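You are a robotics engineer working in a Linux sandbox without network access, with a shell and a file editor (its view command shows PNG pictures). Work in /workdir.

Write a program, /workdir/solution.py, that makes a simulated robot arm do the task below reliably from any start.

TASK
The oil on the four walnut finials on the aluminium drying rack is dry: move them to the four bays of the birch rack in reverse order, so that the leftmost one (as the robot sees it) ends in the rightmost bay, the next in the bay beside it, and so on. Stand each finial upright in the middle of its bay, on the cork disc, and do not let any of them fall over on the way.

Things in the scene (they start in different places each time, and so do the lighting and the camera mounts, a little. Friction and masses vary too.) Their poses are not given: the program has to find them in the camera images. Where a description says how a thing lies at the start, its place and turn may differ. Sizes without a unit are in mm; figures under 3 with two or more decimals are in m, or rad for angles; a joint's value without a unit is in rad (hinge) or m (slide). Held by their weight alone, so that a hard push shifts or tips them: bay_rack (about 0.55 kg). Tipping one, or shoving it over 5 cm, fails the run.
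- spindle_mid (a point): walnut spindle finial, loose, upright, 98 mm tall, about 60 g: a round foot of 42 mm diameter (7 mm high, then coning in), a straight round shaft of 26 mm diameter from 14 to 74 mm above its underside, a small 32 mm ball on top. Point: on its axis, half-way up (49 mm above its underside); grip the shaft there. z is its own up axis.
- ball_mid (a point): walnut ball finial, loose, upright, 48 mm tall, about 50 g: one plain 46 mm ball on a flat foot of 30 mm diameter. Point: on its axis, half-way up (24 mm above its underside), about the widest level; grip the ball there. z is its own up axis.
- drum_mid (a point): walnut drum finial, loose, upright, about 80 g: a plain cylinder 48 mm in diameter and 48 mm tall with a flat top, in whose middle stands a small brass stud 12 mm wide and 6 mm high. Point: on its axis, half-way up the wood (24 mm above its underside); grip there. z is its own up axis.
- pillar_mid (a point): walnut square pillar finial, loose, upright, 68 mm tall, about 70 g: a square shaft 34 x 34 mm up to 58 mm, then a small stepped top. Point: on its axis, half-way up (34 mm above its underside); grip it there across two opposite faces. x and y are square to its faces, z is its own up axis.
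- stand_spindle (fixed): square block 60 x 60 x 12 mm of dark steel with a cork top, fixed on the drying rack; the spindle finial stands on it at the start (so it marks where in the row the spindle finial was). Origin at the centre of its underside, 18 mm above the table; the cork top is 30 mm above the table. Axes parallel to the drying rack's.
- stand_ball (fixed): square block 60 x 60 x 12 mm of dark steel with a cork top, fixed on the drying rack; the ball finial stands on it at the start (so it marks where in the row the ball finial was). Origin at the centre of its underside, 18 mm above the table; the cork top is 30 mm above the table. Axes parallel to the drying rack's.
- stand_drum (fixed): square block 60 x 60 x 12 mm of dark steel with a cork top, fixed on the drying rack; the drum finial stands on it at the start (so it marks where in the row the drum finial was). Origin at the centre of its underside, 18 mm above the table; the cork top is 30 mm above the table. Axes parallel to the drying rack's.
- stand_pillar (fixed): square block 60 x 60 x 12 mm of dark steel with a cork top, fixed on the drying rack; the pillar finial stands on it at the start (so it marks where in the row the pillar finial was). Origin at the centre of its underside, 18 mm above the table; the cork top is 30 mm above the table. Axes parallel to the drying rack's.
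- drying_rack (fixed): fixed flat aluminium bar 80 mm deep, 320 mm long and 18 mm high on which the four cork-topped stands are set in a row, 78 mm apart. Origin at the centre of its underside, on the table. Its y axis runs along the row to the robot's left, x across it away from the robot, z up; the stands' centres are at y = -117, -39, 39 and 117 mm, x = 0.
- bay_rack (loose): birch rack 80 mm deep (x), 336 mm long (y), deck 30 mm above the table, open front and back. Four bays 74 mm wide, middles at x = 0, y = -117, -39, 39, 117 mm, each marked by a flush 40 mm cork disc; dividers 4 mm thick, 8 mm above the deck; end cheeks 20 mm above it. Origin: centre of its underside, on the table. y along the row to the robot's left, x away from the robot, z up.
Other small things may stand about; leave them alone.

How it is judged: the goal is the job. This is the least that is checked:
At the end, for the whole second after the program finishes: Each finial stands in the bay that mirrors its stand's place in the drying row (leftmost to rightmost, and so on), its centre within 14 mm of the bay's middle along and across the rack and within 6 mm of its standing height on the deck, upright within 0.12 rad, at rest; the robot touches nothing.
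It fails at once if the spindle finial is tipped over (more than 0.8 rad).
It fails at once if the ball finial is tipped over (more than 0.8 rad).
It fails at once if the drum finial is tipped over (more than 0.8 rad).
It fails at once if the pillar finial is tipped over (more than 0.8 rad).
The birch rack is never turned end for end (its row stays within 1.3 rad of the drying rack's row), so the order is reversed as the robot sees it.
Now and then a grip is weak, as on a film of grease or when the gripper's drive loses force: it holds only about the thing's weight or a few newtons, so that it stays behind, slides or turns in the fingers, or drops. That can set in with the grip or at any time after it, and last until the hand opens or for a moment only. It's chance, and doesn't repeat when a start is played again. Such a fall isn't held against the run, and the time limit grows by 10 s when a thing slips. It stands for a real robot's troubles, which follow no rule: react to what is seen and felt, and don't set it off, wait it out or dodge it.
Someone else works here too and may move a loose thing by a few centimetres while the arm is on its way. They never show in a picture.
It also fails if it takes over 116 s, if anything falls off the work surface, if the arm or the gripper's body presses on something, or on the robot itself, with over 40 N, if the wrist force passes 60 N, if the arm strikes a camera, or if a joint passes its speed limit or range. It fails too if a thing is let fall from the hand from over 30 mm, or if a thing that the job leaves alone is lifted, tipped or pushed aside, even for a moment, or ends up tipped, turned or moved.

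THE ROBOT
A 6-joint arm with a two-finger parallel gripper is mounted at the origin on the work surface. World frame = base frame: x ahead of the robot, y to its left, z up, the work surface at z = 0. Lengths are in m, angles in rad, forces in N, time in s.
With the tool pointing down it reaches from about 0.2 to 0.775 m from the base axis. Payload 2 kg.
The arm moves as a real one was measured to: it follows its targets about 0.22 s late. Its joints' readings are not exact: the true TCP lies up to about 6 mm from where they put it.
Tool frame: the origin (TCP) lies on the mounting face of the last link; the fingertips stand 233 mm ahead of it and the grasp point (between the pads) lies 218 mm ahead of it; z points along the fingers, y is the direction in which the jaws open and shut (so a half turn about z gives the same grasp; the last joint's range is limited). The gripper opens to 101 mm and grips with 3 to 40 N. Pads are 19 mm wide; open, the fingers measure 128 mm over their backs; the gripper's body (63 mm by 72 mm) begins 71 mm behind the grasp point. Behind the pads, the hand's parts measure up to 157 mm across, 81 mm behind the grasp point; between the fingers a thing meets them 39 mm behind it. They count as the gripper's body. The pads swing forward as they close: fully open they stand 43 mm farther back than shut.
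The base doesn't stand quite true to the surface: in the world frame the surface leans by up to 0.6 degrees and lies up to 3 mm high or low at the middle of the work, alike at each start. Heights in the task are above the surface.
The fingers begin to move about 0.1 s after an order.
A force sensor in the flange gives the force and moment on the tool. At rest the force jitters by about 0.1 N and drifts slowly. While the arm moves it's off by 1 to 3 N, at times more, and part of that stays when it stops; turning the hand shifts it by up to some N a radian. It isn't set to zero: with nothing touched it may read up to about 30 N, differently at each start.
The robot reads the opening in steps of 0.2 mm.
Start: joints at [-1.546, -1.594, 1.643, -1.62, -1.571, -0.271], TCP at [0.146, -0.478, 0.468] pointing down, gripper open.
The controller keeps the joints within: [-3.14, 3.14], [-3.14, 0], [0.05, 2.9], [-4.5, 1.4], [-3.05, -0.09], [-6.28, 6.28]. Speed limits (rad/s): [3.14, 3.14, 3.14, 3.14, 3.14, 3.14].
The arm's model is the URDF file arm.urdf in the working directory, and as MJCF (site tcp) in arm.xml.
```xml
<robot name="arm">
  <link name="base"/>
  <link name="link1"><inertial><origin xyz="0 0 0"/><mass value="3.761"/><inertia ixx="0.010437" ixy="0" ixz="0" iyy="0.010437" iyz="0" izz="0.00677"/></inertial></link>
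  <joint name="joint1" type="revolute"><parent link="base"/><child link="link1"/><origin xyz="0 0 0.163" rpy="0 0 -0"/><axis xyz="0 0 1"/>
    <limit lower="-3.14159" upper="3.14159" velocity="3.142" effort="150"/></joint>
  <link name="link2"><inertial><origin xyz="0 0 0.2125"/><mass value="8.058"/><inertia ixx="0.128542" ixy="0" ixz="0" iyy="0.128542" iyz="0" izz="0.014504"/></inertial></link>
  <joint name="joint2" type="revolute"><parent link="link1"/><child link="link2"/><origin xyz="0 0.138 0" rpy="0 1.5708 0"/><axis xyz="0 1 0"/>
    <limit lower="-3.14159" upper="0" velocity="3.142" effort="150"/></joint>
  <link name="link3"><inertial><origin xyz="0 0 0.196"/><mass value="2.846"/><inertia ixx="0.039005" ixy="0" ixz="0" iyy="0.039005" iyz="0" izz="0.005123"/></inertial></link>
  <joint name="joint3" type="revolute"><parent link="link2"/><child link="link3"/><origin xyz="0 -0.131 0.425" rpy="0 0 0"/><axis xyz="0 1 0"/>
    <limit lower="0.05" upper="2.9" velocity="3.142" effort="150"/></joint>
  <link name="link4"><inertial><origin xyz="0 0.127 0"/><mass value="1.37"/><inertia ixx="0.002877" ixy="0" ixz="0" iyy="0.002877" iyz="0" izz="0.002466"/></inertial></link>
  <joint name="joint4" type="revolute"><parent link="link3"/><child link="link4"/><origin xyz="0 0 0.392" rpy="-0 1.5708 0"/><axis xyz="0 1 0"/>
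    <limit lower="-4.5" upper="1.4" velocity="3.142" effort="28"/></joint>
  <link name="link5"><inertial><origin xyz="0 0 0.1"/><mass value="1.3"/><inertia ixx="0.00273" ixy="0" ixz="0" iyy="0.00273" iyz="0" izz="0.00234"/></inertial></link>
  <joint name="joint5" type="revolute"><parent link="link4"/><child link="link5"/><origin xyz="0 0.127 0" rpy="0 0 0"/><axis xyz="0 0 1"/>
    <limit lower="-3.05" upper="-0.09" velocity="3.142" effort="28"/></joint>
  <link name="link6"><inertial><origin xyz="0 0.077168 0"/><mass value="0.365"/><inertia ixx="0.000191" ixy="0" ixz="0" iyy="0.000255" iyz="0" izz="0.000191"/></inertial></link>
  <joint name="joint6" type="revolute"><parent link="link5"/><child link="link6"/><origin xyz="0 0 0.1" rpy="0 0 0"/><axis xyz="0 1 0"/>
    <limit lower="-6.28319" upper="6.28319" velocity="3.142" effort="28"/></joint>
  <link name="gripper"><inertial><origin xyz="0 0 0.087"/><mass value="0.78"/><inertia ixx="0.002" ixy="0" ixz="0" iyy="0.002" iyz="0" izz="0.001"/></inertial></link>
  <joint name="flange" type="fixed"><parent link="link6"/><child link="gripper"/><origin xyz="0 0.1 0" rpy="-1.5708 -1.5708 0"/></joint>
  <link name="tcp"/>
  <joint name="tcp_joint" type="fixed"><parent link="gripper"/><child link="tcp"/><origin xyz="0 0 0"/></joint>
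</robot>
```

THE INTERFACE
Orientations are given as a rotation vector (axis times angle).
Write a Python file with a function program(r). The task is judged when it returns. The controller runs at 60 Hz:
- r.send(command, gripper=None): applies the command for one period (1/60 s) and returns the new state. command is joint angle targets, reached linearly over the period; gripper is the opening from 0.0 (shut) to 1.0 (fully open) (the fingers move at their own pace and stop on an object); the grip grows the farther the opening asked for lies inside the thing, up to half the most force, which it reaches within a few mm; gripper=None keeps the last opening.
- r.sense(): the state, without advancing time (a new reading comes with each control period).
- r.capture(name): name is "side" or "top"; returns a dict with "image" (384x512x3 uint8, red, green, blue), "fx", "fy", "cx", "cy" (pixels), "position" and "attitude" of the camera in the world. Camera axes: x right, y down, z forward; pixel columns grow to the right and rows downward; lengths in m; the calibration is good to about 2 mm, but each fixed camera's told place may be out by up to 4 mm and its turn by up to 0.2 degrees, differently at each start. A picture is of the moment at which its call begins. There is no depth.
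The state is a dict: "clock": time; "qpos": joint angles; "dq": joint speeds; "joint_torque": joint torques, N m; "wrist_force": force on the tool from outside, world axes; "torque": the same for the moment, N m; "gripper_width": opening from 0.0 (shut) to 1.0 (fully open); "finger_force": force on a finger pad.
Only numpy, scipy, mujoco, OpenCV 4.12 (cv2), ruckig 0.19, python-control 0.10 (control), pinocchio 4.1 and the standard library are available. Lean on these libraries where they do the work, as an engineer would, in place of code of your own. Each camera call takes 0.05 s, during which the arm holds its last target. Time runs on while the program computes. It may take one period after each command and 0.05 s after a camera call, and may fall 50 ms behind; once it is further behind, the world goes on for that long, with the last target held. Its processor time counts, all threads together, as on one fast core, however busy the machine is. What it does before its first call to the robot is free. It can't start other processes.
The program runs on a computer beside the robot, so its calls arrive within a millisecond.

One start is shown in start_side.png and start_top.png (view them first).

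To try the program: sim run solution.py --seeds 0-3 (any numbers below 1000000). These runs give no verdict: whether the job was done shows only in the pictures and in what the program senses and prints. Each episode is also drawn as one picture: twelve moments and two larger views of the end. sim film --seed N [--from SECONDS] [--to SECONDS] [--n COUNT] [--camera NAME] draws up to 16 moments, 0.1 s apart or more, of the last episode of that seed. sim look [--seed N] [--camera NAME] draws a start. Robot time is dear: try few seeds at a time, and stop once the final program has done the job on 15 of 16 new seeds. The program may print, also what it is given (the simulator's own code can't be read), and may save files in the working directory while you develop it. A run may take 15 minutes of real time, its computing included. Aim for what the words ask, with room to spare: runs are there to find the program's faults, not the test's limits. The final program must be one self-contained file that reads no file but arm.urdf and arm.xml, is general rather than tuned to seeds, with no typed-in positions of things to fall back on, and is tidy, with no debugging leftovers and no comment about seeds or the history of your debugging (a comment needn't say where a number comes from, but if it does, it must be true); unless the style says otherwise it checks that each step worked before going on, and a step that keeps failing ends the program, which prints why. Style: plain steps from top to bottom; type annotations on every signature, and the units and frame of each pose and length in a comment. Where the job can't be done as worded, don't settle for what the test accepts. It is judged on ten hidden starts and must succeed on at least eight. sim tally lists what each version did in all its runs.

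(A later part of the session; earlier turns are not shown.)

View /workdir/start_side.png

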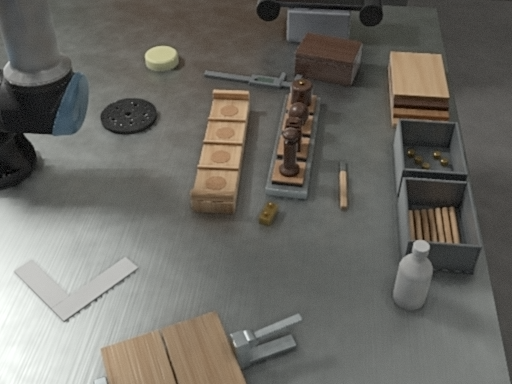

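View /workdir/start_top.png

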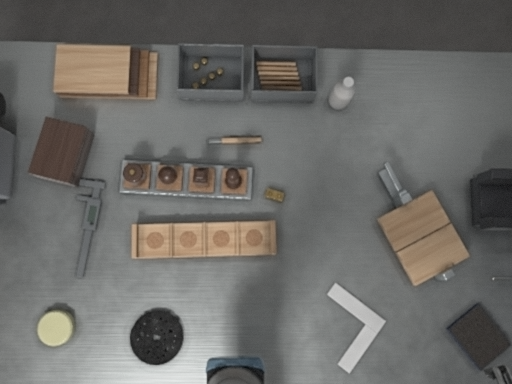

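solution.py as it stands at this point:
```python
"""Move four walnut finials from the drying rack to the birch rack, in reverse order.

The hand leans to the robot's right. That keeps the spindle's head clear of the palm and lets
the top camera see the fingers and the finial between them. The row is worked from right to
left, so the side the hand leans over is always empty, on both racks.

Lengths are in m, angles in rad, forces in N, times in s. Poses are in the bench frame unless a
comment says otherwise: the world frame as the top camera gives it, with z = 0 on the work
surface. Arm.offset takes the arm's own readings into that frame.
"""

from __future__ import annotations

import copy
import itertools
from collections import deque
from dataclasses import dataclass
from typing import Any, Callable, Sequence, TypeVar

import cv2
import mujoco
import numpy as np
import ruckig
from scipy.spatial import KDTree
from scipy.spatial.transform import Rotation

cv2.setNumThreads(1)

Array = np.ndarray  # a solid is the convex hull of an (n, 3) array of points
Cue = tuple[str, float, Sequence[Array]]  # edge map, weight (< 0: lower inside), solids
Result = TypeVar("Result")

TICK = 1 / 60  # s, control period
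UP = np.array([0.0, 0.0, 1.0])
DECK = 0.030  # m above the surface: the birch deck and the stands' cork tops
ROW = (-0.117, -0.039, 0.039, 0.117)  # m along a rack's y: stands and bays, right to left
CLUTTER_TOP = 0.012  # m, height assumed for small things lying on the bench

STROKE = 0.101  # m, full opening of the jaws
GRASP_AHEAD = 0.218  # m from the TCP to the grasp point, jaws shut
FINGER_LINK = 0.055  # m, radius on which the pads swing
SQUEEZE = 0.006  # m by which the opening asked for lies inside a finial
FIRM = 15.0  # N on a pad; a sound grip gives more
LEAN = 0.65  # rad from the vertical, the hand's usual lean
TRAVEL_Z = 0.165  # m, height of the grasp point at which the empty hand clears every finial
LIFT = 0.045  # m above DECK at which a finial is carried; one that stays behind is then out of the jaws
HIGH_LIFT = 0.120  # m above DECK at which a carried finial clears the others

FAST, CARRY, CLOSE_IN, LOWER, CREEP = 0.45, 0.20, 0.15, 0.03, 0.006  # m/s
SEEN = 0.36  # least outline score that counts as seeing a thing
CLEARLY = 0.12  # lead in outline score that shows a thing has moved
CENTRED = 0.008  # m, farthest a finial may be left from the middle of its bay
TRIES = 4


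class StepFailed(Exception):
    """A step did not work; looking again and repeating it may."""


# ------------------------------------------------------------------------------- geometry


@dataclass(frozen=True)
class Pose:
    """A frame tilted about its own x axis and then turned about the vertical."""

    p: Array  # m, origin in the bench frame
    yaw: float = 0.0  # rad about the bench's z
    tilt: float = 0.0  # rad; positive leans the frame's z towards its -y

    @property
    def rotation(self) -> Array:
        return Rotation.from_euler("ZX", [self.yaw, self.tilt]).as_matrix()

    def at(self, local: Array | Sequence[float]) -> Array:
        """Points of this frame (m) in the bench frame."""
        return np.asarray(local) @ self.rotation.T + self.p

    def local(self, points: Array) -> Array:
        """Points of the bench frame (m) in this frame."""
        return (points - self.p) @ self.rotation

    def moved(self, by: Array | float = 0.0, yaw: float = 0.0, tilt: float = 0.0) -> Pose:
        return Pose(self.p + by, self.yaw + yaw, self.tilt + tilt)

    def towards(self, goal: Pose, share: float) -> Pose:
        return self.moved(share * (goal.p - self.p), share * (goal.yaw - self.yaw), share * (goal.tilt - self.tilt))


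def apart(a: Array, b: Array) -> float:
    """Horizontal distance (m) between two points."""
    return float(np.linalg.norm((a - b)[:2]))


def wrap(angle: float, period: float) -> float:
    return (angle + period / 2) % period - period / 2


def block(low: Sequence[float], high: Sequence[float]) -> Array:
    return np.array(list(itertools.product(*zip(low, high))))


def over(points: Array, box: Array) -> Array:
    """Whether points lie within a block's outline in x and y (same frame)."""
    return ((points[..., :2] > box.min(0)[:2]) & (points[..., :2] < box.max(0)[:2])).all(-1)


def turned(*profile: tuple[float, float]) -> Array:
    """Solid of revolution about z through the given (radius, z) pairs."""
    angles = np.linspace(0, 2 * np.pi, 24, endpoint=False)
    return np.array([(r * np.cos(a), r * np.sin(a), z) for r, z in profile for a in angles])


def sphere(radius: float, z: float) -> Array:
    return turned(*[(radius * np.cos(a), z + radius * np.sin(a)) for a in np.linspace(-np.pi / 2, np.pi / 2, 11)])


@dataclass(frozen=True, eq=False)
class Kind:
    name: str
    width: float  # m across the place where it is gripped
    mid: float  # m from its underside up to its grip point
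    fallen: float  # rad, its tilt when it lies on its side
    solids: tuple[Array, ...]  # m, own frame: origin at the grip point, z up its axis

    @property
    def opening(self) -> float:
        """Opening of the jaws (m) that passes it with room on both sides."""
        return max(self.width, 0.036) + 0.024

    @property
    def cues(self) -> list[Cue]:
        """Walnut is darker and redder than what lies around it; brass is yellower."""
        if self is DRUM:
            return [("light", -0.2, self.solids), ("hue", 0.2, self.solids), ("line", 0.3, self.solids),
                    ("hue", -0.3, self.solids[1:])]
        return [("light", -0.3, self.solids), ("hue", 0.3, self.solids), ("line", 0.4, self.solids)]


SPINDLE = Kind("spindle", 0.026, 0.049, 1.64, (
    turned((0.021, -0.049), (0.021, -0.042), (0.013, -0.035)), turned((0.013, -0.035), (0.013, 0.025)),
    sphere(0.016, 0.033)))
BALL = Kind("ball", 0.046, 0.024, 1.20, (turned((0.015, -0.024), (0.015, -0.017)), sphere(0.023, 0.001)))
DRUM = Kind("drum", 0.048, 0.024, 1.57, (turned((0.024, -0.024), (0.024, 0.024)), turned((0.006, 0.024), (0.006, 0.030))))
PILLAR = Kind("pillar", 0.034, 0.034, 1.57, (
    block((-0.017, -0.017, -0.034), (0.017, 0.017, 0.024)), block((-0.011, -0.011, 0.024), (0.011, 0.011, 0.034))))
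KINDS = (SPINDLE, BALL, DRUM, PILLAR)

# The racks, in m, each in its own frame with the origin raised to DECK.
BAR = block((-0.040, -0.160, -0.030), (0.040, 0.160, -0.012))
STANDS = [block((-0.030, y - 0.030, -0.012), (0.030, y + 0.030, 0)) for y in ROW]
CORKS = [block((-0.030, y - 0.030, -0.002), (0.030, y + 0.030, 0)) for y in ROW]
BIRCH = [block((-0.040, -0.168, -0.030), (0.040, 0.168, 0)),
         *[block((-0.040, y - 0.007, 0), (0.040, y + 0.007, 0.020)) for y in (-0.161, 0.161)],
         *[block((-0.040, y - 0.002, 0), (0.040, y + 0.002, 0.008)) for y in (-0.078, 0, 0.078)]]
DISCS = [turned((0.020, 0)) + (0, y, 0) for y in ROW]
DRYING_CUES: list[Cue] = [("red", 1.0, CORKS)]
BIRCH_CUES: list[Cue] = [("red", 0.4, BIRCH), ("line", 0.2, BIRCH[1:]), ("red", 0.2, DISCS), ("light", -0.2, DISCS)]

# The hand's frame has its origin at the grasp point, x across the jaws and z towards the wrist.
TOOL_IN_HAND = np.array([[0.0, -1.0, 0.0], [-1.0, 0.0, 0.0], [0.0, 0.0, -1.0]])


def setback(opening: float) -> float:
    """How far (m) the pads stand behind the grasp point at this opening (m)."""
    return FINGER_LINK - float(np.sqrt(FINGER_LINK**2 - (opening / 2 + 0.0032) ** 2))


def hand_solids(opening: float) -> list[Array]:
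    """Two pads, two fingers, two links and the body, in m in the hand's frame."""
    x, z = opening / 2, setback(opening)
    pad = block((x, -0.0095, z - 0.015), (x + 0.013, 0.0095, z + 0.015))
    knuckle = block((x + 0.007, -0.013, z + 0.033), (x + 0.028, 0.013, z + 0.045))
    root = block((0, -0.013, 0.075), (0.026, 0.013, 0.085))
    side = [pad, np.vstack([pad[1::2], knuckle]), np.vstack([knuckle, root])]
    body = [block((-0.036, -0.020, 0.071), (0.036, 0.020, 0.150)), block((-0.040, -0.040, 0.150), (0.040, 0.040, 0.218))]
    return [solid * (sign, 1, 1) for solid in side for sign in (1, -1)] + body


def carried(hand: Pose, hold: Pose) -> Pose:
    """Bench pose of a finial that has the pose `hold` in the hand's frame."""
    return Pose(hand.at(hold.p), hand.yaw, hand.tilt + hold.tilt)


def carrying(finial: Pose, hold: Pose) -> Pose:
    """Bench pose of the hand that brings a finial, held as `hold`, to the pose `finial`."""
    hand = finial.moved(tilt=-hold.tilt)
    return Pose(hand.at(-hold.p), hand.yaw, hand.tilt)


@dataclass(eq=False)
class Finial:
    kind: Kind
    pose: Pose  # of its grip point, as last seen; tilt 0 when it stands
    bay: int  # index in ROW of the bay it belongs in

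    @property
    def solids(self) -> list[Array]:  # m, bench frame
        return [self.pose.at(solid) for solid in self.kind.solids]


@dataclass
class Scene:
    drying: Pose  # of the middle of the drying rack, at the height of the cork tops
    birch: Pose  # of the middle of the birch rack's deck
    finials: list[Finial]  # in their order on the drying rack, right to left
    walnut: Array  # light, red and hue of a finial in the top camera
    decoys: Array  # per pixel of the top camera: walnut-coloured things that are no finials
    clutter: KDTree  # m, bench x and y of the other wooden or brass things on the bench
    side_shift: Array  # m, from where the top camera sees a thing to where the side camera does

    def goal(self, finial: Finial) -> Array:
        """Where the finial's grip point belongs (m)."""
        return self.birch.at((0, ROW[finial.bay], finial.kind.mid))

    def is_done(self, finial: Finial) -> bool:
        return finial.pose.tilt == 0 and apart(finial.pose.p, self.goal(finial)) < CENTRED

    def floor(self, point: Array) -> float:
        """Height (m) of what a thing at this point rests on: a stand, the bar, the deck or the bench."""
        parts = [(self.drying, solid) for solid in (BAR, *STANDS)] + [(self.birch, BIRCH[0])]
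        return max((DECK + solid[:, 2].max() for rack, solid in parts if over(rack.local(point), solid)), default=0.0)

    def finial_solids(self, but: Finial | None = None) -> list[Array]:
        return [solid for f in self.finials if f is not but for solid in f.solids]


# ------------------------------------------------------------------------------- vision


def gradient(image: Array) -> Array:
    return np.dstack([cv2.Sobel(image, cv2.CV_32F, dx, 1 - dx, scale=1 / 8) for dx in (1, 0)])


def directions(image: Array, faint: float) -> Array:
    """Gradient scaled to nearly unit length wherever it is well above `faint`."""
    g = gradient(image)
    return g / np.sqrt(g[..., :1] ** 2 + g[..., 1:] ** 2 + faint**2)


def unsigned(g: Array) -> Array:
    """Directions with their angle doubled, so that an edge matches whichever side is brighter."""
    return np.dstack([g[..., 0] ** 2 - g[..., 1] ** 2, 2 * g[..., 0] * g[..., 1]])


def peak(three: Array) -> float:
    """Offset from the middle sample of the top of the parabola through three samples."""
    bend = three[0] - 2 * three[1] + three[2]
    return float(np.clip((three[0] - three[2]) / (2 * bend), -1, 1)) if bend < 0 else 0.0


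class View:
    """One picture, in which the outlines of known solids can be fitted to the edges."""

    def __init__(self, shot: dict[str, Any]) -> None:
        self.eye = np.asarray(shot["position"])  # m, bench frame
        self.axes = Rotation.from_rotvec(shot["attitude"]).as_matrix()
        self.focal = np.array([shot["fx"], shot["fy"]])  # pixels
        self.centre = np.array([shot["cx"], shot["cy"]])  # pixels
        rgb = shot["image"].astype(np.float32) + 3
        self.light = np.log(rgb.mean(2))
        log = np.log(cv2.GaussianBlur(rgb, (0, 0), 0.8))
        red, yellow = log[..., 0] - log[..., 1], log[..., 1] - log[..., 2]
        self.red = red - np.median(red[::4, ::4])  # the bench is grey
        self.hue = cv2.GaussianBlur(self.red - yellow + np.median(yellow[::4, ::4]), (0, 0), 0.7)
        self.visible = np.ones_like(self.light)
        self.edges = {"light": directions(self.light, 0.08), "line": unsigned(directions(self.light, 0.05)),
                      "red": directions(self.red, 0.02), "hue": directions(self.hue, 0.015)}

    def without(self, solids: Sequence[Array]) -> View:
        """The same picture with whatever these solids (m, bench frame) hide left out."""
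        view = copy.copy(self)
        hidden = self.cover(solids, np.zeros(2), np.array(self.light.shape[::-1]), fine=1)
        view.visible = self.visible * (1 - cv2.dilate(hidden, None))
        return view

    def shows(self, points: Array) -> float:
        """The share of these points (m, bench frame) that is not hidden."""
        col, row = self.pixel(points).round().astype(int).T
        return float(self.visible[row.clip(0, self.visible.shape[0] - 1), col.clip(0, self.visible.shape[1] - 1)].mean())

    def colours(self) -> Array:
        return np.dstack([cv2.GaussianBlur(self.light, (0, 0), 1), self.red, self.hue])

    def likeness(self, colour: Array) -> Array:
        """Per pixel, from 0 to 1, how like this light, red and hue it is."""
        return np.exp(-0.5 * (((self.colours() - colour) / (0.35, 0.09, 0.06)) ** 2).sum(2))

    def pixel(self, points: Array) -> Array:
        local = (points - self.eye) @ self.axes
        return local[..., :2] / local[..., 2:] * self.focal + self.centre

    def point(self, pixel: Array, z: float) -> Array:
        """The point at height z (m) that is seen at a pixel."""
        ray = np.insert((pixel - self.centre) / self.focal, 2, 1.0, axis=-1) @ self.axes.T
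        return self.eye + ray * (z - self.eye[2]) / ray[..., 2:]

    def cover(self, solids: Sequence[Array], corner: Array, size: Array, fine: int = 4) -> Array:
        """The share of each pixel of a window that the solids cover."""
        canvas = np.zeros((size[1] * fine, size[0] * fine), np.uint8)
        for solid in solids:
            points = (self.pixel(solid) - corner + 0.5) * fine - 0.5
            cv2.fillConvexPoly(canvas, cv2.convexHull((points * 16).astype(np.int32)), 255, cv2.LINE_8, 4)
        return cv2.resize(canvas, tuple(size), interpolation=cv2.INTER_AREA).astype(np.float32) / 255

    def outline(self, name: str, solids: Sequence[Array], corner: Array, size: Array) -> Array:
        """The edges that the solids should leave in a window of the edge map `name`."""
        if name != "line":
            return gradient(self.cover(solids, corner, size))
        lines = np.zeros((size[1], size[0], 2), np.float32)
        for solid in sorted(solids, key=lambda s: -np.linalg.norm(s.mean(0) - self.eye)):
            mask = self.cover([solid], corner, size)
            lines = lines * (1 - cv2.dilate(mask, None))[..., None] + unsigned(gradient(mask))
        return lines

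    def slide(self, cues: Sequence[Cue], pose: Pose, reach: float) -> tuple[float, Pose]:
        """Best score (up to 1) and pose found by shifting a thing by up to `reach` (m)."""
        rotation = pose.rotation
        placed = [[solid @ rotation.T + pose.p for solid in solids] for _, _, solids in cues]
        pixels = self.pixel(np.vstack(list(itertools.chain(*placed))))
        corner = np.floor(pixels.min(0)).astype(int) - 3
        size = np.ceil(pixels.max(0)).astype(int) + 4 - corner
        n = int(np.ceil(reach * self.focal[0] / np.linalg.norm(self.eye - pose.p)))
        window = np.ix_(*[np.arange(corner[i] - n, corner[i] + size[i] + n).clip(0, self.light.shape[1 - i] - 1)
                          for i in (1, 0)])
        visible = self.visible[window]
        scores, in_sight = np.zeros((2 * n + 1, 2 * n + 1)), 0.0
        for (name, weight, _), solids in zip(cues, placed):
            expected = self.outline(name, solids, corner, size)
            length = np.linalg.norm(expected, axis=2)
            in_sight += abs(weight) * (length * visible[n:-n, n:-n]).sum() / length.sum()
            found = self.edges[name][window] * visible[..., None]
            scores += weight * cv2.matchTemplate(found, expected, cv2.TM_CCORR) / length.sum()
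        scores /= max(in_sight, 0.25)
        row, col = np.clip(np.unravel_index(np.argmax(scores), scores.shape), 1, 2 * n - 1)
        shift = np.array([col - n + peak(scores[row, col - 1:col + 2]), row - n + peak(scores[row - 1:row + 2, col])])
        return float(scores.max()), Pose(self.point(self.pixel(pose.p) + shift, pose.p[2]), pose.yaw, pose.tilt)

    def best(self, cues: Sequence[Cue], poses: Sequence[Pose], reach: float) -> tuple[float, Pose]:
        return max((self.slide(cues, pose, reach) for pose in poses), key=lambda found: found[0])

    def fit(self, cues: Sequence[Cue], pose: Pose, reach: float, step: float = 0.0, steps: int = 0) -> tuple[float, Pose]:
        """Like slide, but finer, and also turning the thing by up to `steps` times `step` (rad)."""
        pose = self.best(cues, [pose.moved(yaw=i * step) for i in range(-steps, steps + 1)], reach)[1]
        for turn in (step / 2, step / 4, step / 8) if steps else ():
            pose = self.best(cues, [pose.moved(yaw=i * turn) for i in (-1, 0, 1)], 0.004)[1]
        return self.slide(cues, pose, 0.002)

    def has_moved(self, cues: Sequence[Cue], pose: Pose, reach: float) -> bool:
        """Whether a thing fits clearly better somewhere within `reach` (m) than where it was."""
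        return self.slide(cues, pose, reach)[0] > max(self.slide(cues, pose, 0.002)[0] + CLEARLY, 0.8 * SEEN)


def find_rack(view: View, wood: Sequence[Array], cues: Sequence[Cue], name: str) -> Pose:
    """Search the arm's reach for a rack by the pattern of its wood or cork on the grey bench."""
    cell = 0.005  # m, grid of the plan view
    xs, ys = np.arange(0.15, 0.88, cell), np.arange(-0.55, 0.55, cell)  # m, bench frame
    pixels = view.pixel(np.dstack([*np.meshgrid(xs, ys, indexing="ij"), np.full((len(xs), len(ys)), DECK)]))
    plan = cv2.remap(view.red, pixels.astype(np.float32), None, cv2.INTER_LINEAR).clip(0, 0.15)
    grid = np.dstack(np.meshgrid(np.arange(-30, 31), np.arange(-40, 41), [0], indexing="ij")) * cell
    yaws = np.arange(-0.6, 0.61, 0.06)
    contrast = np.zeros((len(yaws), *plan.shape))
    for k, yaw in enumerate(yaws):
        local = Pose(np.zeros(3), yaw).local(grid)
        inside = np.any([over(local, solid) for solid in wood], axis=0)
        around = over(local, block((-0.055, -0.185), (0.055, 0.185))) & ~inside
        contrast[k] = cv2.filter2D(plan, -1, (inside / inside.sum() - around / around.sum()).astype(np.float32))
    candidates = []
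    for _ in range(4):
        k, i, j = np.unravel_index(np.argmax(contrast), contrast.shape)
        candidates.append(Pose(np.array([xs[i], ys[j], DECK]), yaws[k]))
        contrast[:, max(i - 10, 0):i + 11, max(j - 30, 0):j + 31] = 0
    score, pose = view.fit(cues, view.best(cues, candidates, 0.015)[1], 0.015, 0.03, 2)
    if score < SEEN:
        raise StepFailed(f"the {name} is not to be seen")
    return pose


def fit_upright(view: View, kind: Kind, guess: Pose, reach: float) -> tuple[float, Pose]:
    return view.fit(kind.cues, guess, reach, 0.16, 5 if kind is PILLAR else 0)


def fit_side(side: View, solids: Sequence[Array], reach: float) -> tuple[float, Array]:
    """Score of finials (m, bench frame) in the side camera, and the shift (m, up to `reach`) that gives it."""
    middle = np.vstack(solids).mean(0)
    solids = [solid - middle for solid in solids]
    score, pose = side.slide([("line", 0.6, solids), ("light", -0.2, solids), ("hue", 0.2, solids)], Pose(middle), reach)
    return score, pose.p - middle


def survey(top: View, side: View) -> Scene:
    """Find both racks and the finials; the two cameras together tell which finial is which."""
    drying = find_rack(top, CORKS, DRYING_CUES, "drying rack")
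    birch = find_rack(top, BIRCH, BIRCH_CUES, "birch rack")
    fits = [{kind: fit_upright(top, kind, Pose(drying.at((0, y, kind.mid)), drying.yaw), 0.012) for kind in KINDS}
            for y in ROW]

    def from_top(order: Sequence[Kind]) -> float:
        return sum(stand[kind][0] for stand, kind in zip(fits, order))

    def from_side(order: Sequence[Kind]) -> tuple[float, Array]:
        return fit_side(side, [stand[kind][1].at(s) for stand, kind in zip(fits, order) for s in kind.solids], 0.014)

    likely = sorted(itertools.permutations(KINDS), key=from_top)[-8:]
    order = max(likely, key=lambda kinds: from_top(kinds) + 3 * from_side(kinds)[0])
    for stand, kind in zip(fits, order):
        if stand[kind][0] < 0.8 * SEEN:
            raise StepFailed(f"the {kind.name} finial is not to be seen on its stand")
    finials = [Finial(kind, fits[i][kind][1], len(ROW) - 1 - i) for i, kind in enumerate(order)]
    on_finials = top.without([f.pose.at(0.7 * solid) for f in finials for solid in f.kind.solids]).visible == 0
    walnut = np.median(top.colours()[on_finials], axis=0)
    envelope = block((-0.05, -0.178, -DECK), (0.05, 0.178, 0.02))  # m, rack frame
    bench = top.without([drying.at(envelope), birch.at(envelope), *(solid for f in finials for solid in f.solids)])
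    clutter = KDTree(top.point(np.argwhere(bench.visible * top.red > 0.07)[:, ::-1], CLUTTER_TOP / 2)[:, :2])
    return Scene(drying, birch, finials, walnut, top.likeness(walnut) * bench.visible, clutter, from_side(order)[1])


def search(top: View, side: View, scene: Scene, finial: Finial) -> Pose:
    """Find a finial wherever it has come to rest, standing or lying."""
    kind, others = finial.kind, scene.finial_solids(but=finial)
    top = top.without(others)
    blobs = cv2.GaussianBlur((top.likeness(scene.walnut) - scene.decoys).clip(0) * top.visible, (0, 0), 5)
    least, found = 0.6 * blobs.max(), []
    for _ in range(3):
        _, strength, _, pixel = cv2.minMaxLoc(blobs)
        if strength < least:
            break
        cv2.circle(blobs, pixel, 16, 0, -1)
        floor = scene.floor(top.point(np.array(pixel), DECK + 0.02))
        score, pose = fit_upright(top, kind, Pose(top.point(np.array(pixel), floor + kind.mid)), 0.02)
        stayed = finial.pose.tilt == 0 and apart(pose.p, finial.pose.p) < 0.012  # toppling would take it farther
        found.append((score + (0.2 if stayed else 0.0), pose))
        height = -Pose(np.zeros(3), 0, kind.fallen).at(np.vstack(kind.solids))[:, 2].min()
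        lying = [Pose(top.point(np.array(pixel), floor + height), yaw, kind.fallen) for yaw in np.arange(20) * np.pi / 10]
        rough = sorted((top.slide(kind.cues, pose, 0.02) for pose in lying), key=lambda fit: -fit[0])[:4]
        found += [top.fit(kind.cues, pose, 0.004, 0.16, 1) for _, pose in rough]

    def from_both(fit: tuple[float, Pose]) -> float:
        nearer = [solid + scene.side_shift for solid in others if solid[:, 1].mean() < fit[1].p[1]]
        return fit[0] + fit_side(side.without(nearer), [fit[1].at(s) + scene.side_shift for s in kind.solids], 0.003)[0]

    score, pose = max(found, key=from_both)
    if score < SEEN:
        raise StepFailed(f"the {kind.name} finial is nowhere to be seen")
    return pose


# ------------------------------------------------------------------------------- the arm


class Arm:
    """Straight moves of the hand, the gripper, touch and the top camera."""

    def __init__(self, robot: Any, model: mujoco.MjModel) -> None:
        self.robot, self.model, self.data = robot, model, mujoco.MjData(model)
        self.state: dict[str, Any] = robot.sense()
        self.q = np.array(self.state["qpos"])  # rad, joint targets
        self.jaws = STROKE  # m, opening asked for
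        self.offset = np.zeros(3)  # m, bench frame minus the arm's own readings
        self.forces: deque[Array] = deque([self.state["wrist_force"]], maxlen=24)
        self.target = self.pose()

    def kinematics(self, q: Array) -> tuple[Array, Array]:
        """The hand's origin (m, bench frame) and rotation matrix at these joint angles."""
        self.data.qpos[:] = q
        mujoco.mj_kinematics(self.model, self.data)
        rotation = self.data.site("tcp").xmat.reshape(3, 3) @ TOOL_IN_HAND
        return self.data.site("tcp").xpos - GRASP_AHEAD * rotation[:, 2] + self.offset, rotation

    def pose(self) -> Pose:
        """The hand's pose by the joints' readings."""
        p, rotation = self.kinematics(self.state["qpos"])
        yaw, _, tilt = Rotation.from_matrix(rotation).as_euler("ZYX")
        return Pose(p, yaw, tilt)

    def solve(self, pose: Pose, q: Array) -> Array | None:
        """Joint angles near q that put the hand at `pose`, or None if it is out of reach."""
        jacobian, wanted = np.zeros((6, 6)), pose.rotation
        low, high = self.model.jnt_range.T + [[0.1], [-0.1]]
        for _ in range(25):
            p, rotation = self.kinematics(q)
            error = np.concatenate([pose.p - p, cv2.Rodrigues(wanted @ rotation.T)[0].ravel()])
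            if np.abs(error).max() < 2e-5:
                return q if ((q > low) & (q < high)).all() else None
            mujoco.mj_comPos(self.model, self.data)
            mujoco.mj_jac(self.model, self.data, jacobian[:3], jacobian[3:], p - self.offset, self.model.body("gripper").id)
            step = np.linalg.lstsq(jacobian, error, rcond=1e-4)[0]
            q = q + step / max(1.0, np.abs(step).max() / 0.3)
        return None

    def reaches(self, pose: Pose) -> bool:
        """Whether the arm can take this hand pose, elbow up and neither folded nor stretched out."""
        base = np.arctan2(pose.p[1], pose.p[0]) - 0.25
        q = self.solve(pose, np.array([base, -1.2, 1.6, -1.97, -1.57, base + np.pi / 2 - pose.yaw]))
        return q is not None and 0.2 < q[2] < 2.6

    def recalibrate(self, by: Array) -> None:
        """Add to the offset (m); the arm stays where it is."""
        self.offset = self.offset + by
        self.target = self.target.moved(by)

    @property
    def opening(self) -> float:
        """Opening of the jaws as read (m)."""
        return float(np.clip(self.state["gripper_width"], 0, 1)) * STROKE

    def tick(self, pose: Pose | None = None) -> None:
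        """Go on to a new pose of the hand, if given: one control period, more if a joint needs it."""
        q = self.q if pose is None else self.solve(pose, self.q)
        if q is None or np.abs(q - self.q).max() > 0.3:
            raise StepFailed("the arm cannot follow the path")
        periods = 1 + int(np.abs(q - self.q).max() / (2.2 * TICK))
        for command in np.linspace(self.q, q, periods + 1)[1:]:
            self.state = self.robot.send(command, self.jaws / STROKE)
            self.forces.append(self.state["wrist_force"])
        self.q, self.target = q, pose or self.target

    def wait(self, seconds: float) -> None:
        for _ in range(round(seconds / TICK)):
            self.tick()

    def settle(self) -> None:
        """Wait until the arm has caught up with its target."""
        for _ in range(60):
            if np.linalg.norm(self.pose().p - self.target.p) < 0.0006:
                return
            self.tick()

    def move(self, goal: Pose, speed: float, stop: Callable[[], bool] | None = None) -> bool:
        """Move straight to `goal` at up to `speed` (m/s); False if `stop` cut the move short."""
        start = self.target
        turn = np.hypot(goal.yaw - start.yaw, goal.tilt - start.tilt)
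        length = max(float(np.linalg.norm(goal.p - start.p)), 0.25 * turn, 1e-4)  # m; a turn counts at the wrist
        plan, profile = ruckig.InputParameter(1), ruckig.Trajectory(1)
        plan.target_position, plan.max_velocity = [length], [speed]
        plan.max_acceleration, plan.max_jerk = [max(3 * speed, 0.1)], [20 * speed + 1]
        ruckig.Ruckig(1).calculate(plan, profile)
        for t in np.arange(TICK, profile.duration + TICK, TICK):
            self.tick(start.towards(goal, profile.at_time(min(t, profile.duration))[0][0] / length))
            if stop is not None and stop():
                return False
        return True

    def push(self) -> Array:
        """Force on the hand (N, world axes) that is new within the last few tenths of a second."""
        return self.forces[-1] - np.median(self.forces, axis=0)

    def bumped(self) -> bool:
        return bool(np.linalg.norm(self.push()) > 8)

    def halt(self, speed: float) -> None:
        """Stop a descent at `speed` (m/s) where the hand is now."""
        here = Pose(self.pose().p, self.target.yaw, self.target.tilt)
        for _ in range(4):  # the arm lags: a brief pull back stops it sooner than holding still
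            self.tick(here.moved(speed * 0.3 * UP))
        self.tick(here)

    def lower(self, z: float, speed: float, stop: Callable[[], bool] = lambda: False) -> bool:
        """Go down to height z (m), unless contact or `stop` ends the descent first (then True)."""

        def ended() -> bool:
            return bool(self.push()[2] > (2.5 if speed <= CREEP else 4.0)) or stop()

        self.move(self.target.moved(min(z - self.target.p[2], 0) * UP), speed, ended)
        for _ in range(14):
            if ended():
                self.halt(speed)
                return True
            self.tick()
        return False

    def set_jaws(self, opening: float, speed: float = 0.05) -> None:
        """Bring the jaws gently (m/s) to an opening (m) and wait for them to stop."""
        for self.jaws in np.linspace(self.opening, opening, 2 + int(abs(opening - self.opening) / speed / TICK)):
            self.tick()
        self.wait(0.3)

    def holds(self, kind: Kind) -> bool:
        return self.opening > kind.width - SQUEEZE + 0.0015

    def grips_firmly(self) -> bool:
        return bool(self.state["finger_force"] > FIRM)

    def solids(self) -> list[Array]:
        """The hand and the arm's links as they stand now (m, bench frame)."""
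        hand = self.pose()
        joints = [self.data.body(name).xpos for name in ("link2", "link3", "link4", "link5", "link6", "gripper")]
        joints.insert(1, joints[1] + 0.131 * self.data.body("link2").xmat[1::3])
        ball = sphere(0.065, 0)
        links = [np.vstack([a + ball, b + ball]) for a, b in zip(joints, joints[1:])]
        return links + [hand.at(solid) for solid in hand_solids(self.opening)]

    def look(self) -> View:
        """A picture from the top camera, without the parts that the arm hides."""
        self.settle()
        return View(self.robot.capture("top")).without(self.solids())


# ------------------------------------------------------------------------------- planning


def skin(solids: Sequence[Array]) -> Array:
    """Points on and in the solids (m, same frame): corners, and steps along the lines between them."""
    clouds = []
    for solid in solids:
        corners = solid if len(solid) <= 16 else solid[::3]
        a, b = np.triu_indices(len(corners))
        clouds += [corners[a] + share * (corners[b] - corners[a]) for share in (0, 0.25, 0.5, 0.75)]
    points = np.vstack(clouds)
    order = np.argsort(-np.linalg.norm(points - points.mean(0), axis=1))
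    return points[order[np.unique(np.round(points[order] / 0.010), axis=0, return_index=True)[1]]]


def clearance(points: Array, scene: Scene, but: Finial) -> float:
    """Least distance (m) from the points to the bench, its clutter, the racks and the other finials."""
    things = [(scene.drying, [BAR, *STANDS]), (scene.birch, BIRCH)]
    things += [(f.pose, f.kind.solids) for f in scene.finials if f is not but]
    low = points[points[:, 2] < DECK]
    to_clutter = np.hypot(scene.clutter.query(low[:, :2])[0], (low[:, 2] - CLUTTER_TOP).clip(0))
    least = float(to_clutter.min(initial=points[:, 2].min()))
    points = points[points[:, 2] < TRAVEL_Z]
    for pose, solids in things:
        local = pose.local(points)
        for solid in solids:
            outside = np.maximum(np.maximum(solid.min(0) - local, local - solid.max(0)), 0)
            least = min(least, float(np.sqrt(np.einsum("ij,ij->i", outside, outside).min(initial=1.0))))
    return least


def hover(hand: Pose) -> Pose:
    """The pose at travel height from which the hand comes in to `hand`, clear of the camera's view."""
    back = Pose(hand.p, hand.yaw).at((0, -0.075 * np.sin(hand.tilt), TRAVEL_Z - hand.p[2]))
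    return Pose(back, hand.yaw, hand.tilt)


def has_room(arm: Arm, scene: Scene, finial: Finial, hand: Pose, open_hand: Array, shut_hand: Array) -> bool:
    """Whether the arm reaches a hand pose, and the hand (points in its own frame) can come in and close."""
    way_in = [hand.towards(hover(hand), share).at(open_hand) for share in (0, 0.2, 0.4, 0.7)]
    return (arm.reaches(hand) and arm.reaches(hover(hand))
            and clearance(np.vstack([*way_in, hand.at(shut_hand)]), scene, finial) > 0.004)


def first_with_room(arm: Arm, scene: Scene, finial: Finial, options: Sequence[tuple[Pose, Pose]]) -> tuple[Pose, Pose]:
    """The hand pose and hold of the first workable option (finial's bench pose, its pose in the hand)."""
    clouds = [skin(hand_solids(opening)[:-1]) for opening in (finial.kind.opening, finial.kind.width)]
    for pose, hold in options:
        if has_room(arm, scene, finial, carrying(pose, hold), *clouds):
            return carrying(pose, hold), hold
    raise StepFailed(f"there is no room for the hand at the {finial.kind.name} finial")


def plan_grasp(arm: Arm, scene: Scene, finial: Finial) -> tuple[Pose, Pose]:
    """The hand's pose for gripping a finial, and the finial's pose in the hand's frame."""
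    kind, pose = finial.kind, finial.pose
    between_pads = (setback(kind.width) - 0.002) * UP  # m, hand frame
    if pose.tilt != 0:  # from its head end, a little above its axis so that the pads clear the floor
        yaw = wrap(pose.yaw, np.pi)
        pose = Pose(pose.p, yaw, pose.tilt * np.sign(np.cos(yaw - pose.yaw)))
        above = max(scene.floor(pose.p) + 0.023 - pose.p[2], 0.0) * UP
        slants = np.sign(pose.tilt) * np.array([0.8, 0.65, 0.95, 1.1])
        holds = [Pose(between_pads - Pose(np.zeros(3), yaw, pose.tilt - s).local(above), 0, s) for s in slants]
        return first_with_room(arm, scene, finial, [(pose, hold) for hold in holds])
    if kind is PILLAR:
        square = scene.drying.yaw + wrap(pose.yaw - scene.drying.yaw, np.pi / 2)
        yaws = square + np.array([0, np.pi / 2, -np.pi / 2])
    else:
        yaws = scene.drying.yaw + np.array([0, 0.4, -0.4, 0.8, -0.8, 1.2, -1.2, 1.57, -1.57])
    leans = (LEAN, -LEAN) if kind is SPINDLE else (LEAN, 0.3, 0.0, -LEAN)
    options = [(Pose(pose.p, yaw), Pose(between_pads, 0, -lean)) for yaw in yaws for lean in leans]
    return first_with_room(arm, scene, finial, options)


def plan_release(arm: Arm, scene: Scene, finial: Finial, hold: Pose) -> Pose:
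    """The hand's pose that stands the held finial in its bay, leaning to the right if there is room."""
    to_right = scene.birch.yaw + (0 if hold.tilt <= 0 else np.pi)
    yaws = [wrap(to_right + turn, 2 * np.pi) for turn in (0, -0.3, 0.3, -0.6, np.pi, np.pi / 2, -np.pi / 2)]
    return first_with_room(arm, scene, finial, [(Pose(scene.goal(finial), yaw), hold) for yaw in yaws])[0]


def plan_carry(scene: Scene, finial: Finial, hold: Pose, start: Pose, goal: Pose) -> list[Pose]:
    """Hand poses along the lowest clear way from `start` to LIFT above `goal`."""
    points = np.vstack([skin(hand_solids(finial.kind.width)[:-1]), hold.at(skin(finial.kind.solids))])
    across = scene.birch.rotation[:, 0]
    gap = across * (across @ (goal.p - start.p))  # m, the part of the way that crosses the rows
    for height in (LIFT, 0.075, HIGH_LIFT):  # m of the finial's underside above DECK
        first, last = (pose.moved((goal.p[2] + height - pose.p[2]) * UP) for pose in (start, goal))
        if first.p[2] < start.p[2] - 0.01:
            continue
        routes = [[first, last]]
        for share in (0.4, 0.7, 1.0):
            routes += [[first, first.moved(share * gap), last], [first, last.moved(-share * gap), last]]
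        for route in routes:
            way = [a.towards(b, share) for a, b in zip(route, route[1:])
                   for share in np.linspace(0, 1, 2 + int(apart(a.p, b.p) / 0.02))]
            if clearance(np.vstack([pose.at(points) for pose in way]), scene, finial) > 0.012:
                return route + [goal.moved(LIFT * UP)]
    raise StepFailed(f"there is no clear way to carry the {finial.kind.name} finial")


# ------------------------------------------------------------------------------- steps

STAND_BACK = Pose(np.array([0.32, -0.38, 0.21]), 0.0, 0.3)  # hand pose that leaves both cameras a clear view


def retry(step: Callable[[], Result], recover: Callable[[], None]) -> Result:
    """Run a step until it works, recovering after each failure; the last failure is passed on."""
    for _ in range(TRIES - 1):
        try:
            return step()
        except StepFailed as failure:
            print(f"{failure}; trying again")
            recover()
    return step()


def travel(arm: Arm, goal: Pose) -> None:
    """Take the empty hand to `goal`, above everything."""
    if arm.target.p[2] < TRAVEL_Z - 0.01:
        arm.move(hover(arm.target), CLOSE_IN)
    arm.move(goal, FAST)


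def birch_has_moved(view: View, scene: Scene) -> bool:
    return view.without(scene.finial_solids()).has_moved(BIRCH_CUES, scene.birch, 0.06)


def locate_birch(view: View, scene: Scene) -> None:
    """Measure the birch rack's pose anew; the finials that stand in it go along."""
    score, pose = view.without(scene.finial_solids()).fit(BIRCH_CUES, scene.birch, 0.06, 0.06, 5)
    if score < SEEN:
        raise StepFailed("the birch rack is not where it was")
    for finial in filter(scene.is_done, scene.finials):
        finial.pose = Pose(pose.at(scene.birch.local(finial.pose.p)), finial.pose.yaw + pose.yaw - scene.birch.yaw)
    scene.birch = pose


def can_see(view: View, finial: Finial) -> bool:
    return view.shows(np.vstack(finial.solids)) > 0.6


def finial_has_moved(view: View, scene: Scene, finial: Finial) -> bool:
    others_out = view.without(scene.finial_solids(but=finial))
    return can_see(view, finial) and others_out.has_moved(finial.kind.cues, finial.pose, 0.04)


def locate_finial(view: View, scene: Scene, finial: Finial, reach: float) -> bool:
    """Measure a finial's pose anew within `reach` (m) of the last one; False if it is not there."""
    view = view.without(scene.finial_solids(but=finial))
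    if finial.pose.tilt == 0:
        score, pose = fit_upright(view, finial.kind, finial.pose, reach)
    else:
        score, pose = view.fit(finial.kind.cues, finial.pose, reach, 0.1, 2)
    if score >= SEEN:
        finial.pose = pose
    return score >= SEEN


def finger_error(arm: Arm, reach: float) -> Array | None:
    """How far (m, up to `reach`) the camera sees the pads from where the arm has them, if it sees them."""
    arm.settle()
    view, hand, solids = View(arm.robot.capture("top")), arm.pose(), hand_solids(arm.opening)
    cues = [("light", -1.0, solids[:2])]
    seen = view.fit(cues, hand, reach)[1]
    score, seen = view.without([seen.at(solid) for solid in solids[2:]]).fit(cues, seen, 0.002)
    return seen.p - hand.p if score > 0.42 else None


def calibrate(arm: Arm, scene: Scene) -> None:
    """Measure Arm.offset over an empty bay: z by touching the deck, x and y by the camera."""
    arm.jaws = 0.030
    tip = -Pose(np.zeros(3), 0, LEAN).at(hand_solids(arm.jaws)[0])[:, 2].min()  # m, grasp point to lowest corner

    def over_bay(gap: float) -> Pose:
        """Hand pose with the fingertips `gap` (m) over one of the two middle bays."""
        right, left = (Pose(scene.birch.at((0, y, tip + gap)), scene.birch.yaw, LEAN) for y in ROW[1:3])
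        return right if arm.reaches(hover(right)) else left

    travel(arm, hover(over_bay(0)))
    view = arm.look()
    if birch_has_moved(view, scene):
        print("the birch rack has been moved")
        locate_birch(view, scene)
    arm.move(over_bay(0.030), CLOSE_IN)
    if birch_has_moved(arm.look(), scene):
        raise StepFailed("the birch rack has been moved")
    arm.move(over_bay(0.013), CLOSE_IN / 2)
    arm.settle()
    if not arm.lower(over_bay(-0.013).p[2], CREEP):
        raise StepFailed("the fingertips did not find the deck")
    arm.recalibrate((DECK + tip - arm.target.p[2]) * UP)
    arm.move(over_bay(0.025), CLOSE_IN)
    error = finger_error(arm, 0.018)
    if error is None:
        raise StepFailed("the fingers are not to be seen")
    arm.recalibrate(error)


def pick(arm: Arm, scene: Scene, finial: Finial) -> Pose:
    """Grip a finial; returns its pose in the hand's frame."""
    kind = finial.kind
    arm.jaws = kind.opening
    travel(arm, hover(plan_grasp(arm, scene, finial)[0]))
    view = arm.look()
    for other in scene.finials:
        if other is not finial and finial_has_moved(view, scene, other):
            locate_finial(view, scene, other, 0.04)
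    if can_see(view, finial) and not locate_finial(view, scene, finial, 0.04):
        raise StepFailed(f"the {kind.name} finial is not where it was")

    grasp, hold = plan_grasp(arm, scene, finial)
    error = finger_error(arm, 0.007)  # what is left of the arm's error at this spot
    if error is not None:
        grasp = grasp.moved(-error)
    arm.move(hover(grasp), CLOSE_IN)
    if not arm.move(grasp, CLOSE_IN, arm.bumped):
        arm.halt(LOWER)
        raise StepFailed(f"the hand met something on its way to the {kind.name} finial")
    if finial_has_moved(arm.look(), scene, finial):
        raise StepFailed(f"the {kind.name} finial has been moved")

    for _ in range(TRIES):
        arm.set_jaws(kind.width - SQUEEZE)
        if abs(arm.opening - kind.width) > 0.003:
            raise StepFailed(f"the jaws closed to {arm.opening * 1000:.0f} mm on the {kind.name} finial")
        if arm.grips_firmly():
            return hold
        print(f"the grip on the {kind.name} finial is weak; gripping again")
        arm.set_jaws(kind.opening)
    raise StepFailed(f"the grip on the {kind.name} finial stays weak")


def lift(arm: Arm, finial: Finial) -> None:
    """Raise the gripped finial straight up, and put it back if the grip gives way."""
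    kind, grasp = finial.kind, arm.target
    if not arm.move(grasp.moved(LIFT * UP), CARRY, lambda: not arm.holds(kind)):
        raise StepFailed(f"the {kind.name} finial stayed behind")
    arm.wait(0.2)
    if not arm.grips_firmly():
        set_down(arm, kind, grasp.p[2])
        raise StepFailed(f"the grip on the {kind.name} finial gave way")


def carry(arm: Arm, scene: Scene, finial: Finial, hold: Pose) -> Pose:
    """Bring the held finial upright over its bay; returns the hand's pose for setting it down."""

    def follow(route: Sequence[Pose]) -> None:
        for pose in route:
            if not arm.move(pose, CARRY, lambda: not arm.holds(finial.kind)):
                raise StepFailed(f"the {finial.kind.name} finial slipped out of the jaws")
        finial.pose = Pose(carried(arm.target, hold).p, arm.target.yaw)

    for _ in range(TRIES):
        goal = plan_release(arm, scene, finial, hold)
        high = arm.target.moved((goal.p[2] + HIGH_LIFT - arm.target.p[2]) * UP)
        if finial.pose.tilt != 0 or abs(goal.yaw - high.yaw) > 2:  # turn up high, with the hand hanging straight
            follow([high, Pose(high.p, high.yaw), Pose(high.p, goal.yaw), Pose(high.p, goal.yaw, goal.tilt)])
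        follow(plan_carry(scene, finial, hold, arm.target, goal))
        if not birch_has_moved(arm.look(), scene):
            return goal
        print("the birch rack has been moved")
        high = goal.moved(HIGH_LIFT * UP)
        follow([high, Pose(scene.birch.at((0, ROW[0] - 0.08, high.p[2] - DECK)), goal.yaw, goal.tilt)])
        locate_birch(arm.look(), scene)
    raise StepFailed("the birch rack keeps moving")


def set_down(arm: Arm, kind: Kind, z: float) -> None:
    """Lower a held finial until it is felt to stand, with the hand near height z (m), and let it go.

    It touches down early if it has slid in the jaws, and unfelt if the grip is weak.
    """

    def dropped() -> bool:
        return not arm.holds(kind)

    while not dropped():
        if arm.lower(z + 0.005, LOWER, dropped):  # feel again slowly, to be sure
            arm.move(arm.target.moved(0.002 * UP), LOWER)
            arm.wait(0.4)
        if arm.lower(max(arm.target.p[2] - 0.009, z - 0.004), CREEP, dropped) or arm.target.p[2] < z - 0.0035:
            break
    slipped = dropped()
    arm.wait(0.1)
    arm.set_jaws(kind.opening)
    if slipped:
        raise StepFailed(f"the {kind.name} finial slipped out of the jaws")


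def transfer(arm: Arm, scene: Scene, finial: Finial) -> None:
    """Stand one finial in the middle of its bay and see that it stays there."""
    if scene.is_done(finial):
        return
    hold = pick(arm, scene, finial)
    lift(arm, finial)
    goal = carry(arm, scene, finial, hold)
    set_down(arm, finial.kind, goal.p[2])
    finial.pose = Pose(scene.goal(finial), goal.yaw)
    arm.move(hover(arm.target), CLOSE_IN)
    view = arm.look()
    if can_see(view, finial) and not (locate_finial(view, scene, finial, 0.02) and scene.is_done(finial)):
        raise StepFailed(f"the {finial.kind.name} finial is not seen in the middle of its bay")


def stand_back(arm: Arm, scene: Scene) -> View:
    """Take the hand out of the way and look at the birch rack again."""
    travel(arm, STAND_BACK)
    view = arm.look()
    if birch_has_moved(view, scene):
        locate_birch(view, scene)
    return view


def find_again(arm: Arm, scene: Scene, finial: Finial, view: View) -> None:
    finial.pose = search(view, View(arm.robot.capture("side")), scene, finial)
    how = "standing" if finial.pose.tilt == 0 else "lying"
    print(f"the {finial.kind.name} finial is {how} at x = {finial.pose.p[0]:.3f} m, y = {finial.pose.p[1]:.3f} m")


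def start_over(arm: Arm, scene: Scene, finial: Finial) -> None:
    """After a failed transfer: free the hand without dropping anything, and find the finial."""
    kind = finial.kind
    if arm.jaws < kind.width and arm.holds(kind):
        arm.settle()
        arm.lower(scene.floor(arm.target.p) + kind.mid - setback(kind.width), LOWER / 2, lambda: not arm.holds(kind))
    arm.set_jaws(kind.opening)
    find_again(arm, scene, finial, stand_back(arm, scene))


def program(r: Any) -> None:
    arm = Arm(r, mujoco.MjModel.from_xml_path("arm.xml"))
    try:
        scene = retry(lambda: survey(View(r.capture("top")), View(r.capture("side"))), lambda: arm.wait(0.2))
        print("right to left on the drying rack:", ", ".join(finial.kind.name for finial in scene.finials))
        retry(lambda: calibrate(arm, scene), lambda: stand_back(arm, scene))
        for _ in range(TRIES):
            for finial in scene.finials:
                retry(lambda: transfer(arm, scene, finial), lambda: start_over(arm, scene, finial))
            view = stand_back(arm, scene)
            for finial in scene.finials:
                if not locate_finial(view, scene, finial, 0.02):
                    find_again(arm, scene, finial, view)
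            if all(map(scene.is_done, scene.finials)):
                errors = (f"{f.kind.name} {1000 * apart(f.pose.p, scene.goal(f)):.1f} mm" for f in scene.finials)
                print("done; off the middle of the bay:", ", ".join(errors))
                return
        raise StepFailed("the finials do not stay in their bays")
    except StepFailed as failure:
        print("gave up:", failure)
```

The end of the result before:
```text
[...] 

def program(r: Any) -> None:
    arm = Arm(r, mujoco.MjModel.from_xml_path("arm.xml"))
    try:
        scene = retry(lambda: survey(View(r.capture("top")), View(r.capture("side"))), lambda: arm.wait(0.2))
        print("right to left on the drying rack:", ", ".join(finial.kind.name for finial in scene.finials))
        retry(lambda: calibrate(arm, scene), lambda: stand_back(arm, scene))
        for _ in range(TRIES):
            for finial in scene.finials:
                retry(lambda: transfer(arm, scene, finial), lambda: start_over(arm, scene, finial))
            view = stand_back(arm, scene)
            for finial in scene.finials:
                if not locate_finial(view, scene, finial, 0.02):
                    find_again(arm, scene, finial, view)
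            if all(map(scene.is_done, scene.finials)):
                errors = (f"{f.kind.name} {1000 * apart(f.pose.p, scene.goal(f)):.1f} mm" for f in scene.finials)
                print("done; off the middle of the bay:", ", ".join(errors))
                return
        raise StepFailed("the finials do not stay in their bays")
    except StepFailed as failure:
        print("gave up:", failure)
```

```bash
cd /workdir; python3 - <<'E'
exec(open("ed.py").read())
rep("    arm.wait(0.2)\n    if not arm.grips_firmly","    arm.settle()\n    if not arm.grips_firmly")
rep('''        for self.jaws in np.linspace(self.opening, opening, 2 + int(abs(opening - self.opening) / speed / TICK)):
''','''        for step in np.linspace(self.opening, opening, 2 + int(abs(opening - self.opening) / speed / TICK)):
            self.jaws = float(step)
''')
rep("maxlen=24)\n        self.target = self.pose()","maxlen=24)  # N, latest readings\n        self.target = self.pose()  # bench frame, the hand pose last asked for")
rep('''yaw: float = 0.0, tilt: float = 0.0) -> Pose:
''','''yaw: float = 0.0, tilt: float = 0.0) -> Pose:
        """This pose shifted (m, bench frame), turned and tilted (rad)."""
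''')
rep('''share: float) -> Pose:
''','''share: float) -> Pose:
        """The pose that lies a share (0 to 1) of the way to `goal`."""
''')
rep('''high: Sequence[float]) -> Array:
''','''high: Sequence[float]) -> Array:
    """Box between two opposite corners (m)."""
''')
rep('''def sphere(radius: float, z: float) -> Array:
''','''def sphere(radius: float, z: float) -> Array:
    """Ball of this radius (m), centred on the z axis at z (m)."""
''')
rep("given (radius, z) pairs.","given (radius, z) pairs (m).")
rep('''    def pixel(self, points: Array) -> Array:
''','''    def pixel(self, points: Array) -> Array:
        """Column and row at which points (m, bench frame) appear."""
''')
rep('''reach: float) -> tuple[float, Pose]:
        return max(''','''reach: float) -> tuple[float, Pose]:
        """The best result of slide from any of these bench poses."""
        return max(''')
rep('''reach: float) -> tuple[float, Pose]:
    return view.fit(kind''','''reach: float) -> tuple[float, Pose]:
    """Score and bench pose of a standing finial within `reach` (m) of `guess`."""
    return view.fit(kind''')
rep('''-> list[Array]:
        return [solid for f in''','''-> list[Array]:
        """The finials where they were last seen (m, bench frame), leaving one out if asked."""
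        return [solid for f in''')
rep('''def program(r: Any) -> None:
''','''def program(r: Any) -> None:
    """Look, calibrate, move the finials one by one, then stand back and check them all."""
''')
rep("0.0, 0.3)  # hand pose that leaves both cameras a clear view","0.0, 0.3)  # m, rad, bench frame: hand out of the cameras' way")
rep('''        inside = np.any''','''        inside = np.any''')
save()
E
sim run solution.py --seeds 100-107
```

```text
seed 100: ran (70.2 s, 3.5 s of it while the program computed)
  peaks (forces smoothed over 0.04 s; joint_speed as a share of its limit): {'wrist_N': 4.97, 'joint_speed': 0.46}
  printed:
    right to left on the drying rack: drum, spindle, ball, pillar
    done; off the middle of the bay: drum 1.3 mm, spindle 1.1 mm, ball 1.3 mm, pillar 1.7 mm
seed 101: ran (71.72 s, 4.15 s of it while the program computed)
  peaks (forces smoothed over 0.04 s; joint_speed as a share of its limit): {'wrist_N': 7.64, 'joint_speed': 0.38}
  printed:
    right to left on the drying rack: pillar, ball, drum, spindle
    the grip on the spindle finial is weak; gripping again
    done; off the middle of the bay: pillar 1.3 mm, ball 2.1 mm, drum 1.0 mm, spindle 1.9 mm
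seed 102: ran (71.62 s, 5.08 s of it while the program computed)
  peaks (forces smoothed over 0.04 s; joint_speed as a share of its limit): {'wrist_N': 5.54, 'joint_speed': 0.47}; upsets: ['bay_rack was moved 26 mm at 6.2 s']
  printed:
    right to left on the drying rack: spindle, ball, pillar, drum
    the birch rack has been moved
    done; off the middle of the bay: spindle 2.6 mm, ball 3.1 mm, pillar 4.1 mm, drum 1.0 mm
seed 103: ran (67.36 s, 3.09 s of it while the program computed)
  peaks (forces smoothed over 0.04 s; joint_speed as a share of its limit): {'wrist_N': 9.04, 'joint_speed': 0.49}; upsets: ['bay_rack was moved 18 mm at 3.8 s']
  printed:
    right to left on the drying rack: spindle, pillar, ball, drum
    the birch rack has been moved
    done; off the middle of the bay: spindle 4.0 mm, pillar 1.8 mm, ball 3.4 mm, drum 1.8 mm
seed 104: ran (79.27 s, 1.6 s of it while the program computed)
  peaks (forces smoothed over 0.04 s; joint_speed as a share of its limit): {'wrist_N': 7.56, 'joint_speed': 0.4}
  printed:
    right to left on the drying rack: ball, spindle, drum, pillar
    the ball finial slipped out of the jaws; trying again
    the ball finial is standing at x = 0.441 m, y = -0.004 m
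    done; off the middle of the bay: ball 4.5 mm, spindle 0.9 mm, drum 1.5 mm, pillar 1.7 mm
seed 105: ran (68.91 s, 2.26 s of it while the program computed)
  peaks (forces smoothed over 0.04 s; joint_speed as a share of its limit): {'wrist_N': 4.63, 'joint_speed': 0.54}; upsets: ['bay_rack was moved 29 mm at 3.4 s']
  printed:
    right to left on the drying rack: pillar, spindle, drum, ball
    the birch rack has been moved
    done; off the middle of the bay: pillar 2.0 mm, spindle 1.6 mm, drum 1.6 mm, ball 1.4 mm
seed 106: ran (66.45 s, 2.03 s of it while the program computed)
  peaks (forces smoothed over 0.04 s; joint_speed as a share of its limit): {'wrist_N': 6.58, 'joint_speed': 0.43}
  printed:
    right to left on the drying rack: ball, spindle, pillar, drum
    done; off the middle of the bay: ball 2.8 mm, spindle 0.7 mm, pillar 0.6 mm, drum 1.3 mm
seed 107: ran (67.98 s, 1.82 s of it while the program computed)
  peaks (forces smoothed over 0.04 s; joint_speed as a share of its limit): {'wrist_N': 6.02, 'joint_speed': 0.54}
  printed:
    right to left on the drying rack: drum, pillar, ball, spindle
    done; off the middle of the bay: drum 2.2 mm, pillar 5.2 mm, ball 1.2 mm, spindle 2.2 mm
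seed 100 drawn, picture: /workdir/pics/film_37_100.png
seed 101 drawn, picture: /workdir/pics/film_37_101.png
seed 102 drawn, picture: /workdir/pics/film_37_102.png
seed 103 drawn, picture: /workdir/pics/film_37_103.png
seed 104 drawn, picture: /workdir/pics/film_37_104.png
seed 105 drawn, picture: /workdir/pics/film_37_105.png
seed 106 drawn, picture: /workdir/pics/film_37_106.png
seed 107 drawn, picture: /workdir/pics/film_37_107.png
8 run
```

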